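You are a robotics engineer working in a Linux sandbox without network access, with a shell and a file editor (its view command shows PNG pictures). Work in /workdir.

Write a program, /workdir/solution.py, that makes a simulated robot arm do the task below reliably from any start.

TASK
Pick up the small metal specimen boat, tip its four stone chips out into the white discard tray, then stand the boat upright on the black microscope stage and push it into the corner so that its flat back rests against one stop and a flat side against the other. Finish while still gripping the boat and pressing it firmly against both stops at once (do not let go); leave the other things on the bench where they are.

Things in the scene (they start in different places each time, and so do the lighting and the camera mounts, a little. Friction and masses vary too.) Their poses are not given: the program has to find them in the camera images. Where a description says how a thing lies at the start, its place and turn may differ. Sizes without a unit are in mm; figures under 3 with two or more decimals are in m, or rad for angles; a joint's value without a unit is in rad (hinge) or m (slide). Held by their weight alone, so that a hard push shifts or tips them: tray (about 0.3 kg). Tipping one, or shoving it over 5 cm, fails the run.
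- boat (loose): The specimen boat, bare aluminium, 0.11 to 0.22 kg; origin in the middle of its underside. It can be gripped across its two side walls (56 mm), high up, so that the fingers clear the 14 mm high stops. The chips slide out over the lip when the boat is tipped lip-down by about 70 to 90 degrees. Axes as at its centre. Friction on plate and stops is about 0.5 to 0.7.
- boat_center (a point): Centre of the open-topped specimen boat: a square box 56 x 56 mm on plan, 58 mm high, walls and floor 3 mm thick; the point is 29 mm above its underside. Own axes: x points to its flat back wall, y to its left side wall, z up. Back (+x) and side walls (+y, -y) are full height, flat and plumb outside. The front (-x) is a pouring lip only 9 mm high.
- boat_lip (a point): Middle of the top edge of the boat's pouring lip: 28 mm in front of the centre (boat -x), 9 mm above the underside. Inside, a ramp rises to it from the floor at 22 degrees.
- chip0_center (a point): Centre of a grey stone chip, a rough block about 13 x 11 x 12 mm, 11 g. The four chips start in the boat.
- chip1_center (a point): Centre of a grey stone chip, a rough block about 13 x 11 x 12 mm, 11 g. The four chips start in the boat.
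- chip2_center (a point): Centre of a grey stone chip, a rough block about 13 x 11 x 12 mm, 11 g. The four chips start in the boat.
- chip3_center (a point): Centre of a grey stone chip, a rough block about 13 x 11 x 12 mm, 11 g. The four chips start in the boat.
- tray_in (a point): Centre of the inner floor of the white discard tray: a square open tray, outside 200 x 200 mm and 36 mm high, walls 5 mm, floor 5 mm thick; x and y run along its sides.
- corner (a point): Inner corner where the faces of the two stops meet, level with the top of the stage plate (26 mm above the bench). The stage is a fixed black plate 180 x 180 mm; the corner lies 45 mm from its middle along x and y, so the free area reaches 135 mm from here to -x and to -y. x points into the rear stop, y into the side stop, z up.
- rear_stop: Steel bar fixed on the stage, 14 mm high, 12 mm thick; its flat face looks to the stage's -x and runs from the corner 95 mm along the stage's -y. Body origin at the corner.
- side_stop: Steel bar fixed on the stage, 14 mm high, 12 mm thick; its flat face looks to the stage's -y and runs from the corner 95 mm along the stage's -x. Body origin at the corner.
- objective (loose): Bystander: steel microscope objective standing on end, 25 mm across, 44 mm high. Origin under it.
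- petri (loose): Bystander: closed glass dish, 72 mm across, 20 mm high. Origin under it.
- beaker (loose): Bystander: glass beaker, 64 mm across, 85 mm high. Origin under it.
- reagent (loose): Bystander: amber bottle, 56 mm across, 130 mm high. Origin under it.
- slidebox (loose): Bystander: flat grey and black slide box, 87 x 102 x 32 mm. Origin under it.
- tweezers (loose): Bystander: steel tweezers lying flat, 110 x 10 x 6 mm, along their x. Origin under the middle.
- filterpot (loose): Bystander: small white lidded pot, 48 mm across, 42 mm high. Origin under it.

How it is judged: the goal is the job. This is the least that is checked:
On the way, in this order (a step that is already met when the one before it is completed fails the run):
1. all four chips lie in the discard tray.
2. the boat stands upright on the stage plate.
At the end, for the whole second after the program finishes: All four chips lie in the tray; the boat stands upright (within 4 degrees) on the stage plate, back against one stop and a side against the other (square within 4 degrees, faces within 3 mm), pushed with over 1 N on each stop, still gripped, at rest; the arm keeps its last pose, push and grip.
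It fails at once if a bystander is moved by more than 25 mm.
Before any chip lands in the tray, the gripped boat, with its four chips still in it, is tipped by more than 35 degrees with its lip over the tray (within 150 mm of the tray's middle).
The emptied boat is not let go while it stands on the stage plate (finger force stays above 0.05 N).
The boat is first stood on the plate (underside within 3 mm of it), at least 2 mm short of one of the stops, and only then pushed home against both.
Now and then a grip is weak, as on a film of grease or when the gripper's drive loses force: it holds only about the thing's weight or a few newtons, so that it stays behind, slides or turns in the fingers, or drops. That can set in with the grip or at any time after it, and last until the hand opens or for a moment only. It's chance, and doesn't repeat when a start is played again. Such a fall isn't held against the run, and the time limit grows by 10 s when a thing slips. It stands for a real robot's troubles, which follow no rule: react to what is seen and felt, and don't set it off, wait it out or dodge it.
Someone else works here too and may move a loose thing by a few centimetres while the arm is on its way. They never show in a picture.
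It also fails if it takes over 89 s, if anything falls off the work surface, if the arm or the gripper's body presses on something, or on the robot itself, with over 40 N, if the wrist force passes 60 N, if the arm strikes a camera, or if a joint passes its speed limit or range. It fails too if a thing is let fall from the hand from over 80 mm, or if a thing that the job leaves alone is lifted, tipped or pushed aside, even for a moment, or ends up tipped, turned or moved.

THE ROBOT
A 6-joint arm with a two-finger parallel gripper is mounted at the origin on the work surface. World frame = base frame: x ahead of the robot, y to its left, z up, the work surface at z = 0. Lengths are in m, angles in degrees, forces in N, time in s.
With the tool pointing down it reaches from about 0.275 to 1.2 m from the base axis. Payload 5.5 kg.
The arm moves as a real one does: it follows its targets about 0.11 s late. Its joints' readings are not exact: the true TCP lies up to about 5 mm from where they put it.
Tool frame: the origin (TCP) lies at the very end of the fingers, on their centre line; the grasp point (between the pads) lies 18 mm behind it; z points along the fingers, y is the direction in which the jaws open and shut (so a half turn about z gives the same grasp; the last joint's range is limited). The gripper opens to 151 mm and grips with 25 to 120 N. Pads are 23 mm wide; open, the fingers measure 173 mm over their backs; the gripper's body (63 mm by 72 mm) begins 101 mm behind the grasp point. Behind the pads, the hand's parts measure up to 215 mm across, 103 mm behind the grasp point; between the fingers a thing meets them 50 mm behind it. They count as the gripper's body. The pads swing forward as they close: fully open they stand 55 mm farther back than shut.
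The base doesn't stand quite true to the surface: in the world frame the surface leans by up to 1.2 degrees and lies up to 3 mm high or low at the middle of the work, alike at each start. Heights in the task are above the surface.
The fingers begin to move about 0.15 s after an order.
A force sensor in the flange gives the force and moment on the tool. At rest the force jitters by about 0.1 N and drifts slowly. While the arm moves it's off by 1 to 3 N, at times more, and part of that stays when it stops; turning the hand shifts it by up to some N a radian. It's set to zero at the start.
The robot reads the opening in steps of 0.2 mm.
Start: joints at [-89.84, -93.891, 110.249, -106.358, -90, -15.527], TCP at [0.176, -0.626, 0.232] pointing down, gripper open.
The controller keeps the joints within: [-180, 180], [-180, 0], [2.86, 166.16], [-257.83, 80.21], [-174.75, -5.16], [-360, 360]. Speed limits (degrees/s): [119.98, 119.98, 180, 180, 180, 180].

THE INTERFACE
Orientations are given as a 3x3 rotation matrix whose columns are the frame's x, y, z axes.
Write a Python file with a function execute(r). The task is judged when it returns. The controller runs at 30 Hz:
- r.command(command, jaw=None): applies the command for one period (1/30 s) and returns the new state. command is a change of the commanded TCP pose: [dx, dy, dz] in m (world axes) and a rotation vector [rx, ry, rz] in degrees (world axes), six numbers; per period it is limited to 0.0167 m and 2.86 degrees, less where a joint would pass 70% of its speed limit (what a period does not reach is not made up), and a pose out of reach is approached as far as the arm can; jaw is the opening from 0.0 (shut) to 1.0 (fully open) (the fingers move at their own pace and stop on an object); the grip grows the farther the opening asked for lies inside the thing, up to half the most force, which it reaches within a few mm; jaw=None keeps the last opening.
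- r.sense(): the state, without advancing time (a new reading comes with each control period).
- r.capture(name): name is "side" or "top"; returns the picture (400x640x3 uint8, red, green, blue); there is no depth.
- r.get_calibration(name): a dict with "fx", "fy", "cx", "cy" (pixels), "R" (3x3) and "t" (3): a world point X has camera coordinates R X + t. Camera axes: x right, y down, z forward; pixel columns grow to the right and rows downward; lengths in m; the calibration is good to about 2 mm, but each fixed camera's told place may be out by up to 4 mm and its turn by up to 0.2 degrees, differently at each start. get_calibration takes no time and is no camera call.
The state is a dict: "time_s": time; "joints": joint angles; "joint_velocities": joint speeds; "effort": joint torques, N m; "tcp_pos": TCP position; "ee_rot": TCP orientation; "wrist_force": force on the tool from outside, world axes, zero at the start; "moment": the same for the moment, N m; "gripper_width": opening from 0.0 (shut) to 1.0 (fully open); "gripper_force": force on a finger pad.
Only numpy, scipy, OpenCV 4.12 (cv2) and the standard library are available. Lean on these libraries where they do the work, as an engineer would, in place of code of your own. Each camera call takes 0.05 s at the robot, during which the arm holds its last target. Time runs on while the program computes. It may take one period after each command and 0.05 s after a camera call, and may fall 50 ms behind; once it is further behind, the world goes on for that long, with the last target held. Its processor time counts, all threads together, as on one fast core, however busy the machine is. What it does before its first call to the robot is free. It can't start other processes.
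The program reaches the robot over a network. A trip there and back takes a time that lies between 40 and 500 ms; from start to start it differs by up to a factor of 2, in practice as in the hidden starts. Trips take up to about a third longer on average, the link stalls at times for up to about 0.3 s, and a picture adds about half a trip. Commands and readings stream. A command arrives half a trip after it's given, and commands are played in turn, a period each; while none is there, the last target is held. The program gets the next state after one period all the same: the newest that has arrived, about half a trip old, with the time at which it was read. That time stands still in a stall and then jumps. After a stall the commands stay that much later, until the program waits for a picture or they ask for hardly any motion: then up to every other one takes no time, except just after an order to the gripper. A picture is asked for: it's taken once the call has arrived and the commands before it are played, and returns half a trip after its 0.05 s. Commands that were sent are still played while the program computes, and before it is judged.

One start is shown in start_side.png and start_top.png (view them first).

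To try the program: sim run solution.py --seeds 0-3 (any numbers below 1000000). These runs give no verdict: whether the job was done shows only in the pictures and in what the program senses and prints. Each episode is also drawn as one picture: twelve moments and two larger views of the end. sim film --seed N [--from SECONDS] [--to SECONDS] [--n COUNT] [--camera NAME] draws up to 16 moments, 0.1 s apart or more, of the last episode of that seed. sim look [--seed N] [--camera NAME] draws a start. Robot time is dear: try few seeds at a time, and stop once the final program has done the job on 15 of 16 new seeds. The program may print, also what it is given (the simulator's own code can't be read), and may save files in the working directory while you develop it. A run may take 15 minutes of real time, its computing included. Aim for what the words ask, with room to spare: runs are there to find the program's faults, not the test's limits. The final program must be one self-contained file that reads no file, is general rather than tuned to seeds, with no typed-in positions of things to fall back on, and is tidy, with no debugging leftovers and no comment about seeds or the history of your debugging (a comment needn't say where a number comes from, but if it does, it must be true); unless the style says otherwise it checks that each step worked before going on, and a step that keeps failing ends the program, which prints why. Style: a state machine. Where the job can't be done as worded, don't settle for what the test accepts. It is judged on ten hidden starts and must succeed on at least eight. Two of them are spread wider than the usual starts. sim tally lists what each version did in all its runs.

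View /workdir/start_side.png

View /workdir/start_top.png

```bash
cd /workdir; ls -la; sim --help; sim run --help; sim look --help; sim film --help; nproc; python3 -V
```

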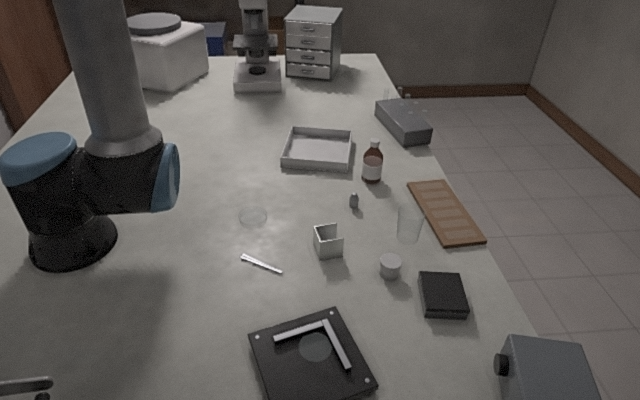

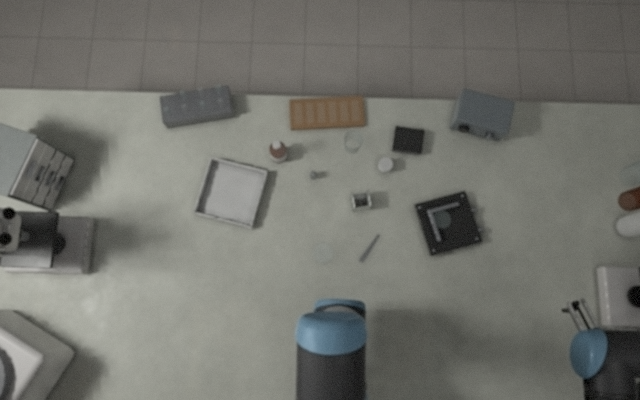

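```text
total 652
drwxr-xr-x  3 agent agent   4096 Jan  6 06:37 .
drwxr-xr-x 23 root  root    4096 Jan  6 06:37 ..
drwxr-xr-x  2 agent agent   4096 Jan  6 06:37 pics
-rw-r--r--  1 agent agent 341780 Jan  1  1970 start_side.png
-rw-r--r--  1 agent agent 308289 Jan  1  1970 start_top.png
usage: sim [-h] {run,look,film,tally} ...

positional arguments:
  {run,look,film,tally}

options:
  -h, --help            show this help message and exit
usage: sim run [-h] [--seeds SEEDS] [--film] program

positional arguments:
  program

options:
  -h, --help     show this help message and exit
  --seeds SEEDS
  --film
usage: sim look [-h] [--seed SEED] [--camera CAMERA]

options:
  -h, --help       show this help message and exit
  --seed SEED
  --camera CAMERA
usage: sim film [-h] [--seed SEED] [--from START] [--to STOP] [--n N]
                [--camera CAMERA]

options:
  -h, --help       show this help message and exit
  --seed SEED
  --from START
  --to STOP
  --n N
  --camera CAMERA
4
Python 3.13.15
```

```bash
cd /workdir; mkdir -p data; cat > grab.py <<'E'
import numpy as np, pickle, time, os
def execute(r):
    s=r.sense()
    d={'s':s}
    for n in('side','top'):
        d[n]=[r.capture(n) for _ in range(3)]
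        d['c'+n]=r.get_calibration(n)
        print(n,d['c'+n], r.sense()['time_s'])
    print(s)
    k=len(os.listdir('/workdir/data'))
    pickle.dump(d,open('/workdir/data/s%d_%d.pkl'%(k,os.getpid()),'wb'))
E
time sim run grab.py --seeds 0-1; ls data pics; sim look --seed 2; sim tally
```

```text
seed 0: ran (2.22 s)
  peaks (forces smoothed over 0.04 s; joint_speed as a share of its limit): {'wrist_N': 0.03, 'joint_speed': 0.0}
  printed:
    side {'fx': 443.2440880242509, 'fy': 443.2440880242509, 'cx': 311.73631173970637, 'cy': 190.2438749859167, 'R': array([[ 0.99558164, -0.09388464, -0.00169802],
           [-0.05740324, -0.59421184, -0.80225754],
           [ 0.07431067,  0.79881035, -0.59697567]]), 't': array([-0.56584531,  0.11933124,  1.06859775])} 0.425
    top {'fx': 490.9823557710478, 'fy': 490.9823557710478, 'cx': 316.1263205168156, 'cy': 204.02998845526167, 'R': array([[-1.88348176e-02, -9.99822609e-01,  2.07043476e-05],
           [-9.79332217e-01,  1.84446455e-02, -2.01415499e-01],
           [ 2.01379388e-01, -3.81390063e-03, -9.79505894e-01]]), 't': array([0.08303787, 0.56938407, 1.52218183])} 0.8833
    {'time_s': 0.0, 'joints': array([ -89.83998861,  -93.89068971,  110.24890901, -106.35807679,
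            -90.00012745,  -15.52766726]), 'joint_velocities': array([ 0.08823487, -0.05359357, -0.16508704, -0.08646048, -0.15633109,
           -0.01671959]), 'effort': array([ 5.05054134e-01, -4.05278472e+01, -4.71362512e+01, -4.52132185e+00,
            4.28505604e-02,  6.18249089e-03]), 'tcp_pos': array([ 0.17574749, -0.62580233,  0.23200744]), 'ee_rot': array([[ 2.70393415e-01, -9.62749916e-01, -2.23143514e-06],
           [-9.62749916e-01, -2.70393415e-01,  2.48101897e-06],
           [-2.99196617e-06,  1.47746281e-06, -1.00000000e+00]]), 'wrist_force': array([0., 0., 0.]), 'moment': array([-6.06161435e-05, -8.52888504e-04,  5.15921126e-04]), 'gripper_force': 0.0, 'gripper_width': 0.9994827586206897}
seed 1: ran (2.25 s)
  peaks (forces smoothed over 0.04 s; joint_speed as a share of its limit): {'wrist_N': 0.03, 'joint_speed': 0.0}
  printed:
    side {'fx': 443.2440880242509, 'fy': 443.2440880242509, 'cx': 311.73631173970637, 'cy': 190.2438749859167, 'R': array([[ 0.9929472 , -0.11413679, -0.03207253],
           [-0.09463378, -0.60007115, -0.79432932],
           [ 0.0714164 ,  0.79176222, -0.60664017]]), 't': array([-0.5567711 ,  0.14684773,  1.06828777])} 0.4417
    top {'fx': 490.9823557710478, 'fy': 490.9823557710478, 'cx': 316.1263205168156, 'cy': 204.02998845526167, 'R': array([[-0.03454874, -0.99938482, -0.00603067],
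           [-0.97782422,  0.03504933, -0.20647359],
           [ 0.20655794, -0.00123647, -0.97843359]]), 't': array([0.10617192, 0.56571915, 1.54431222])} 0.9167
    {'time_s': 0.0, 'joints': array([ -89.83974792,  -93.89046913,  110.24857334, -106.35831637,
            -90.00005946,  -15.52703062]), 'joint_velocities': array([-0.0363711 ,  0.03424495, -0.13851073, -0.01896618,  0.19040845,
            0.14050454]), 'effort': array([ 5.08417531e-01, -4.05481856e+01, -4.71285748e+01, -4.51901850e+00,
            5.99896838e-02,  1.44218941e-02]), 'tcp_pos': array([ 0.17575061, -0.62580675,  0.23200944]), 'ee_rot': array([[ 2.70386761e-01, -9.62751785e-01, -1.02745515e-06],
           [-9.62751785e-01, -2.70386761e-01, -3.70568394e-06],
           [ 3.28984355e-06,  1.99115216e-06, -1.00000000e+00]]), 'wrist_force': array([0., 0., 0.]), 'moment': array([0.00988546, 0.00658993, 0.00372495]), 'gripper_force': 0.0, 'gripper_width': 0.9994827586206897}
2 run
data:
s0_859.pkl
s1_858.pkl

pics:
picture: /workdir/pics/look_1.png
version 1, grab.py: 2 runs, on seeds 0-1; peak wrist force 0 N, highest fall 0 mm, largest shift of a thing to be left alone 0 mm
The program as it stands hasn't run.

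real	0m3.247s
user	0m0.024s
sys	0m0.004s
```

```bash
cd /workdir; rm data/*; cat > grab.py <<'E'
import numpy as np, pickle, time, os
def execute(r):
    s=r.sense()
    d={'s':s}
    for n in('side','top'):
        d[n]=[r.capture(n) for _ in range(2)]
        d['c'+n]=r.get_calibration(n)
    k='%.5f'%abs(d['cside']['t'][0])
    print(k, r.sense()['time_s'])
    pickle.dump(d,open('/workdir/data/s%s.pkl'%k,'wb'))
E
sim run grab.py --seeds 0-15 > grab.log; python3 - <<'E'
import re,os
t=open('grab.log').read()
for m in re.finditer(r'seed (\d+):.*?printed:\s+(\S+) (\S+)',t,re.S):
    os.rename('data/s%s.pkl'%m[2],'data/seed%s.pkl'%m[1]); print(m[1],m[3])
import pickle,cv2,numpy as np
for n in('side','top'):
  for h in range(2):
    ims=[pickle.load(open('data/seed%d.pkl'%i,'rb'))[n][0][:,:,::-1] for i in range(8*h,8*h+8)]
    cv2.imwrite('pics/all_%s%d.png'%(n,h),np.vstack([np.hstack(ims[i:i+2]) for i in range(0,8,2)]))
E
```

View /workdir/pics/all_side0.png

View /workdir/pics/all_top0.png

View /workdir/pics/all_side1.png

View /workdir/pics/all_top1.png

```text
0 0.575
1 0.6
2 0.5833
3 0.5083
4 0.45
5 0.6
6 0.5
7 0.5083
8 0.4917
9 0.6417
10 0.6083
11 0.4417
12 0.4833
13 0.6417
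14 0.6417
15 0.5917
```

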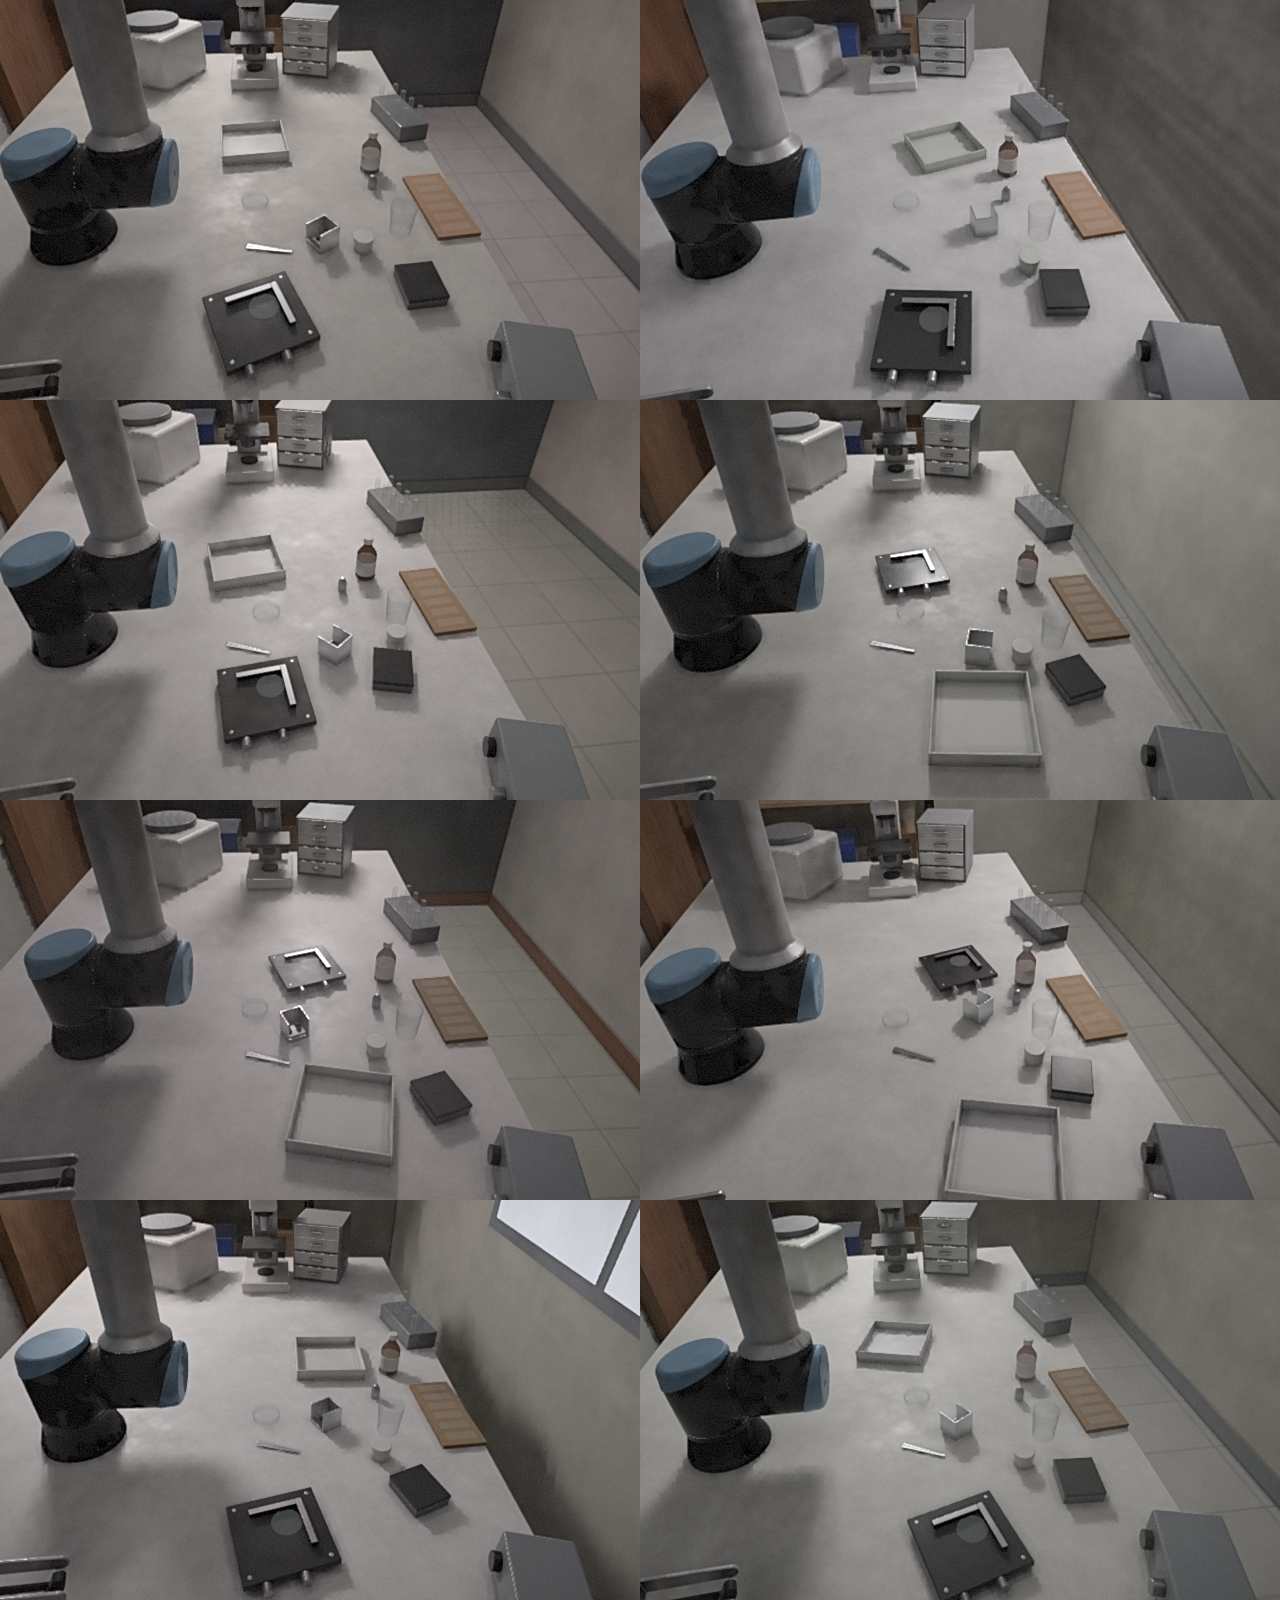

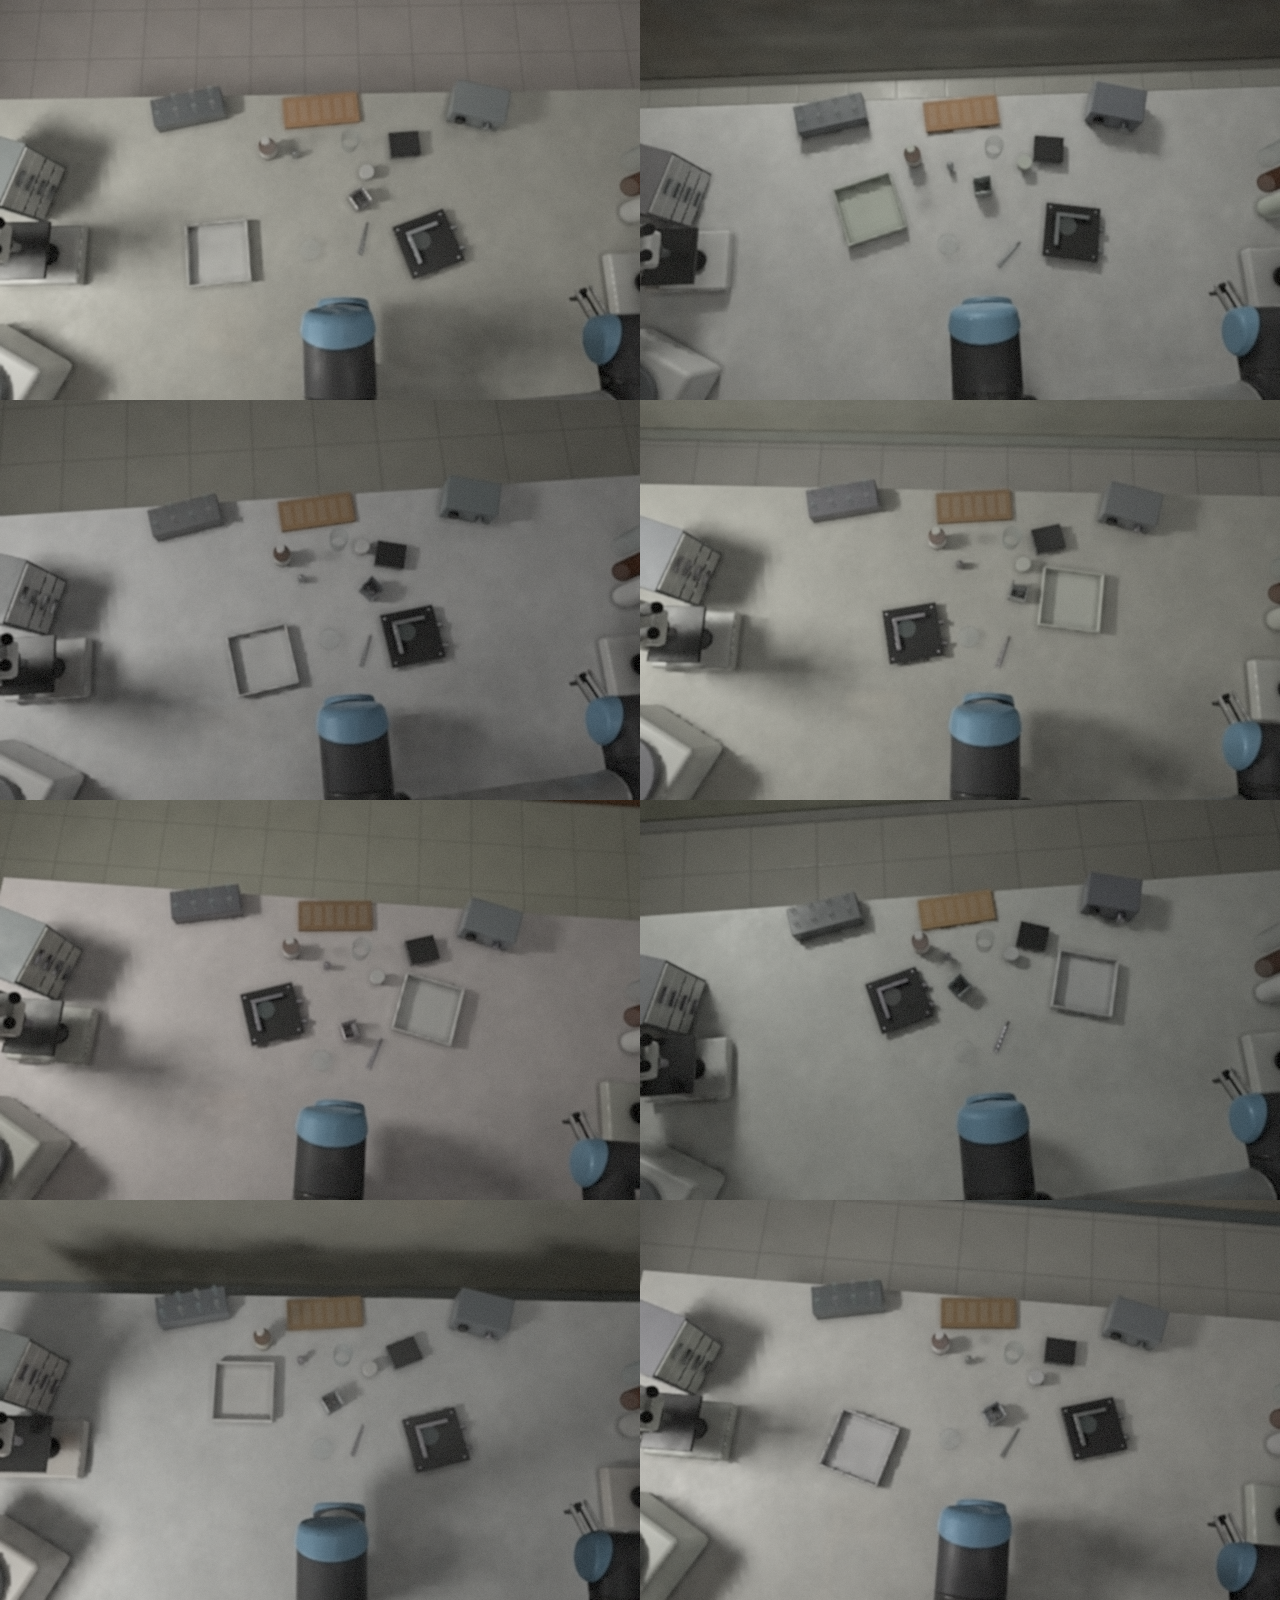

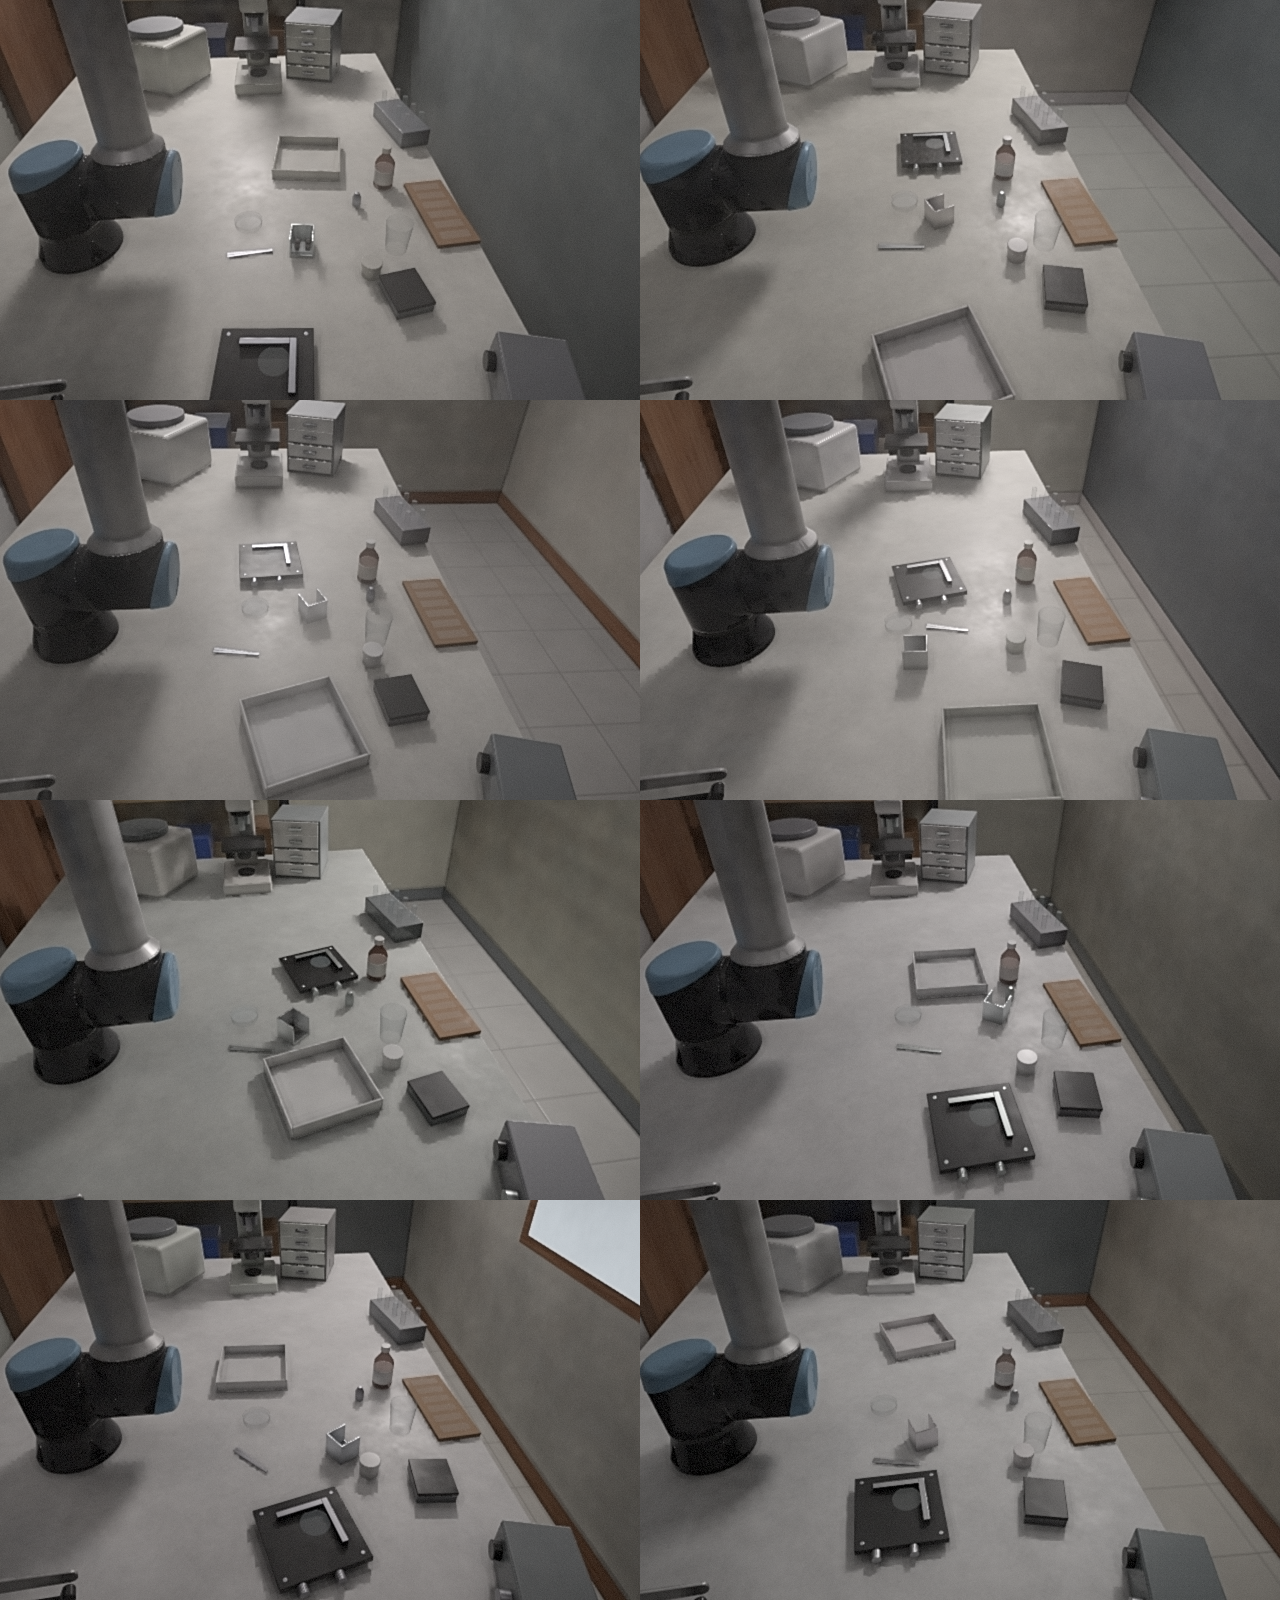

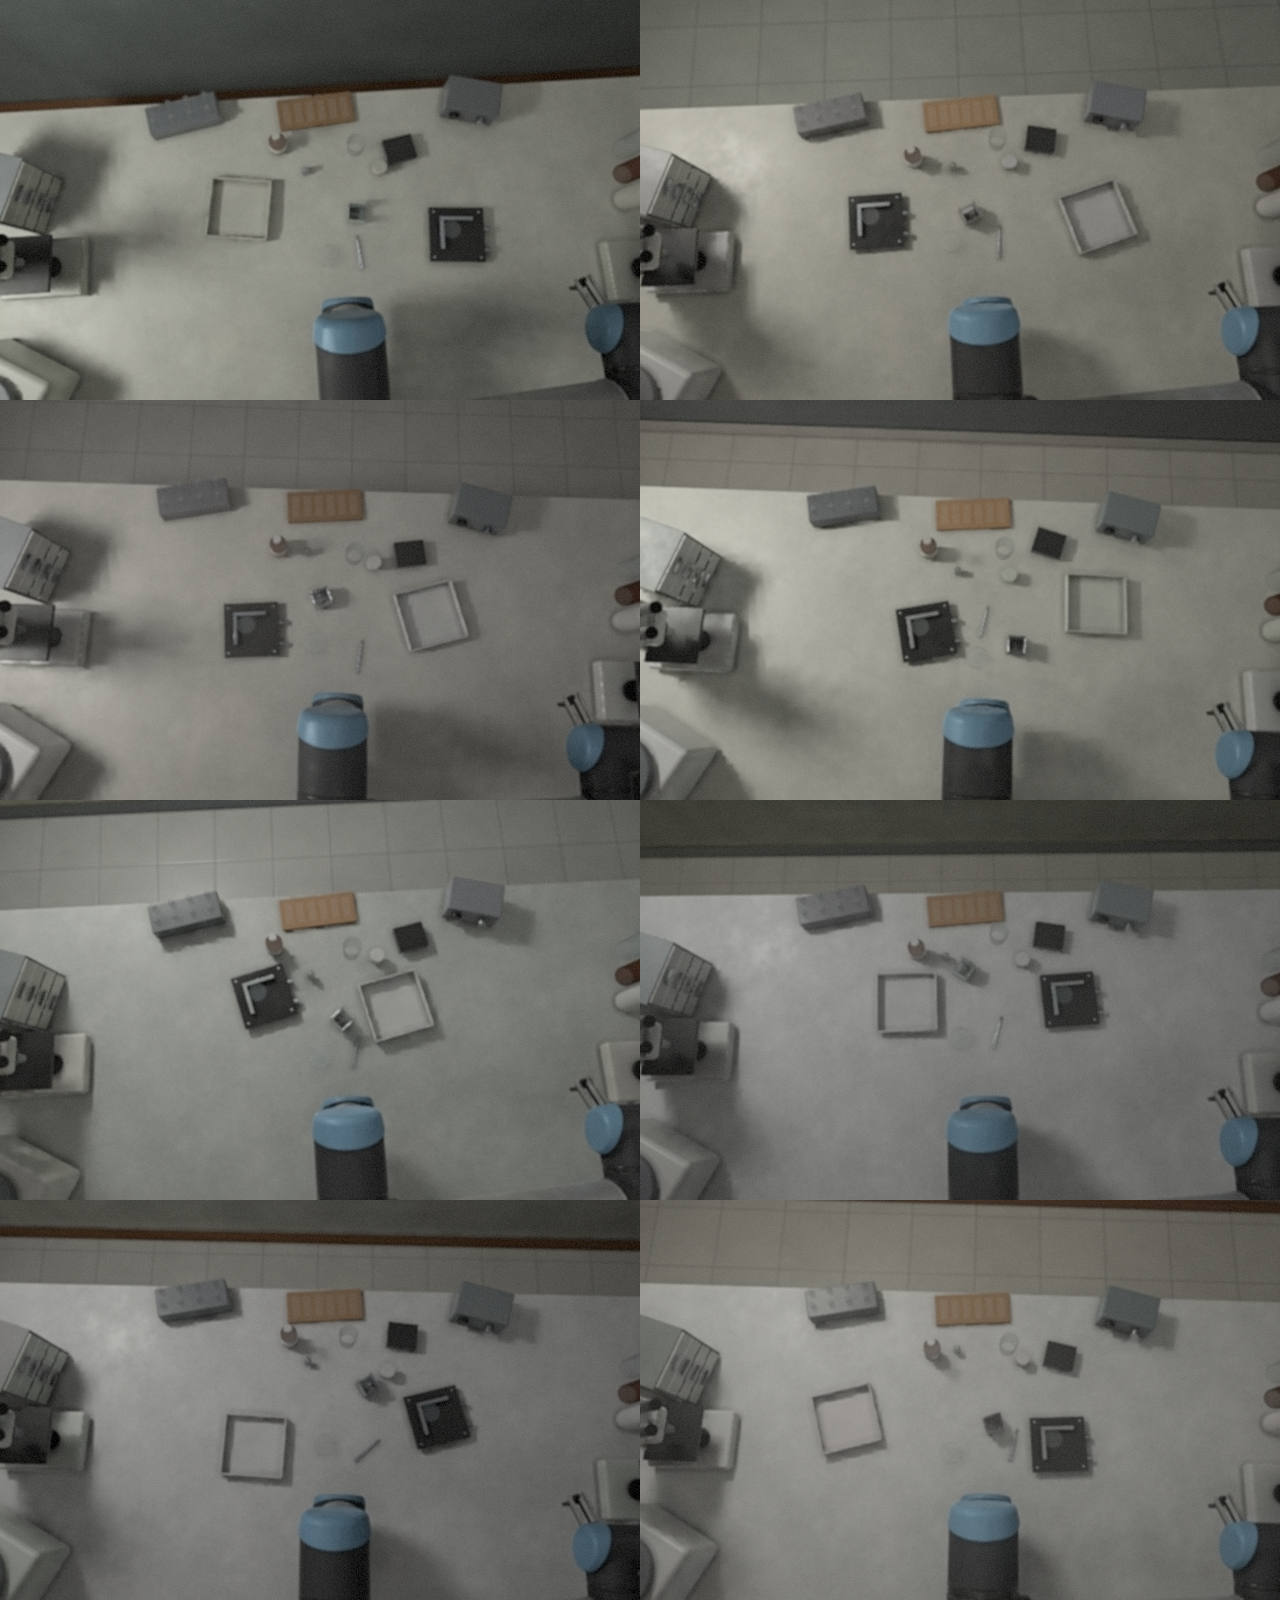

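```bash
cd /workdir; cat > z.py <<'E'
import pickle,cv2,numpy as np
B=[(322,234),(344,220),(335,243),(339,247),(294,223),(338,206),(326,214),(316,222),(302,240),(299,211),(313,206),(275,250),(293,226),(357,205),(342,243),(283,232)]
T=[(360,199),(342,186),(371,188),(379,192),(349,230),(320,186),(332,201),(354,213),(356,212),(329,213),(321,197),(376,245),(342,220),(324,169),(369,186),(353,223)]
o=[]
for i in range(16):
    d=pickle.load(open('data/seed%d.pkl'%i,'rb'))
    a=np.mean(d['side'],0).astype(np.uint8)[B[i][1]-28:B[i][1]+28,B[i][0]-28:B[i][0]+28,::-1]
    b=np.mean(d['top'],0).astype(np.uint8)[T[i][1]-20:T[i][1]+20,T[i][0]-20:T[i][0]+20,::-1]
    o.append(np.hstack([cv2.resize(x,(240,240),interpolation=cv2.INTER_CUBIC) for x in(a,b)]))
im=np.vstack([np.hstack(o[i:i+4]) for i in range(0,16,4)])
cv2.imwrite('pics/z.png',cv2.convertScaleAbs(im,alpha=1.4))
d=pickle.load(open('data/seed0.pkl','rb'))
for n in('side','top'):
    print(n,(d[n][0].astype(float)-d[n][1]).std()/1.414, -d['c'+n]['R'].T@d['c'+n]['t'])
cv2.imwrite('pics/z2.png',np.vstack([cv2.resize(d['side'][0][100:400,150:470,::-1],None,fx=4,fy=4,interpolation=cv2.INTER_CUBIC),cv2.resize(d['top'][0][120:300,160:480,::-1],None,fx=4,fy=4,interpolation=cv2.INTER_CUBIC)]))
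E
python3 z.py
```

View /workdir/pics/z.png

View /workdir/pics/z2.png

```text
side 2.3665359749453105 [ 0.49078698 -0.83582308  0.73270043]
top 1.9562673918351328 [0.25264412 0.0783265  1.60566713]
```

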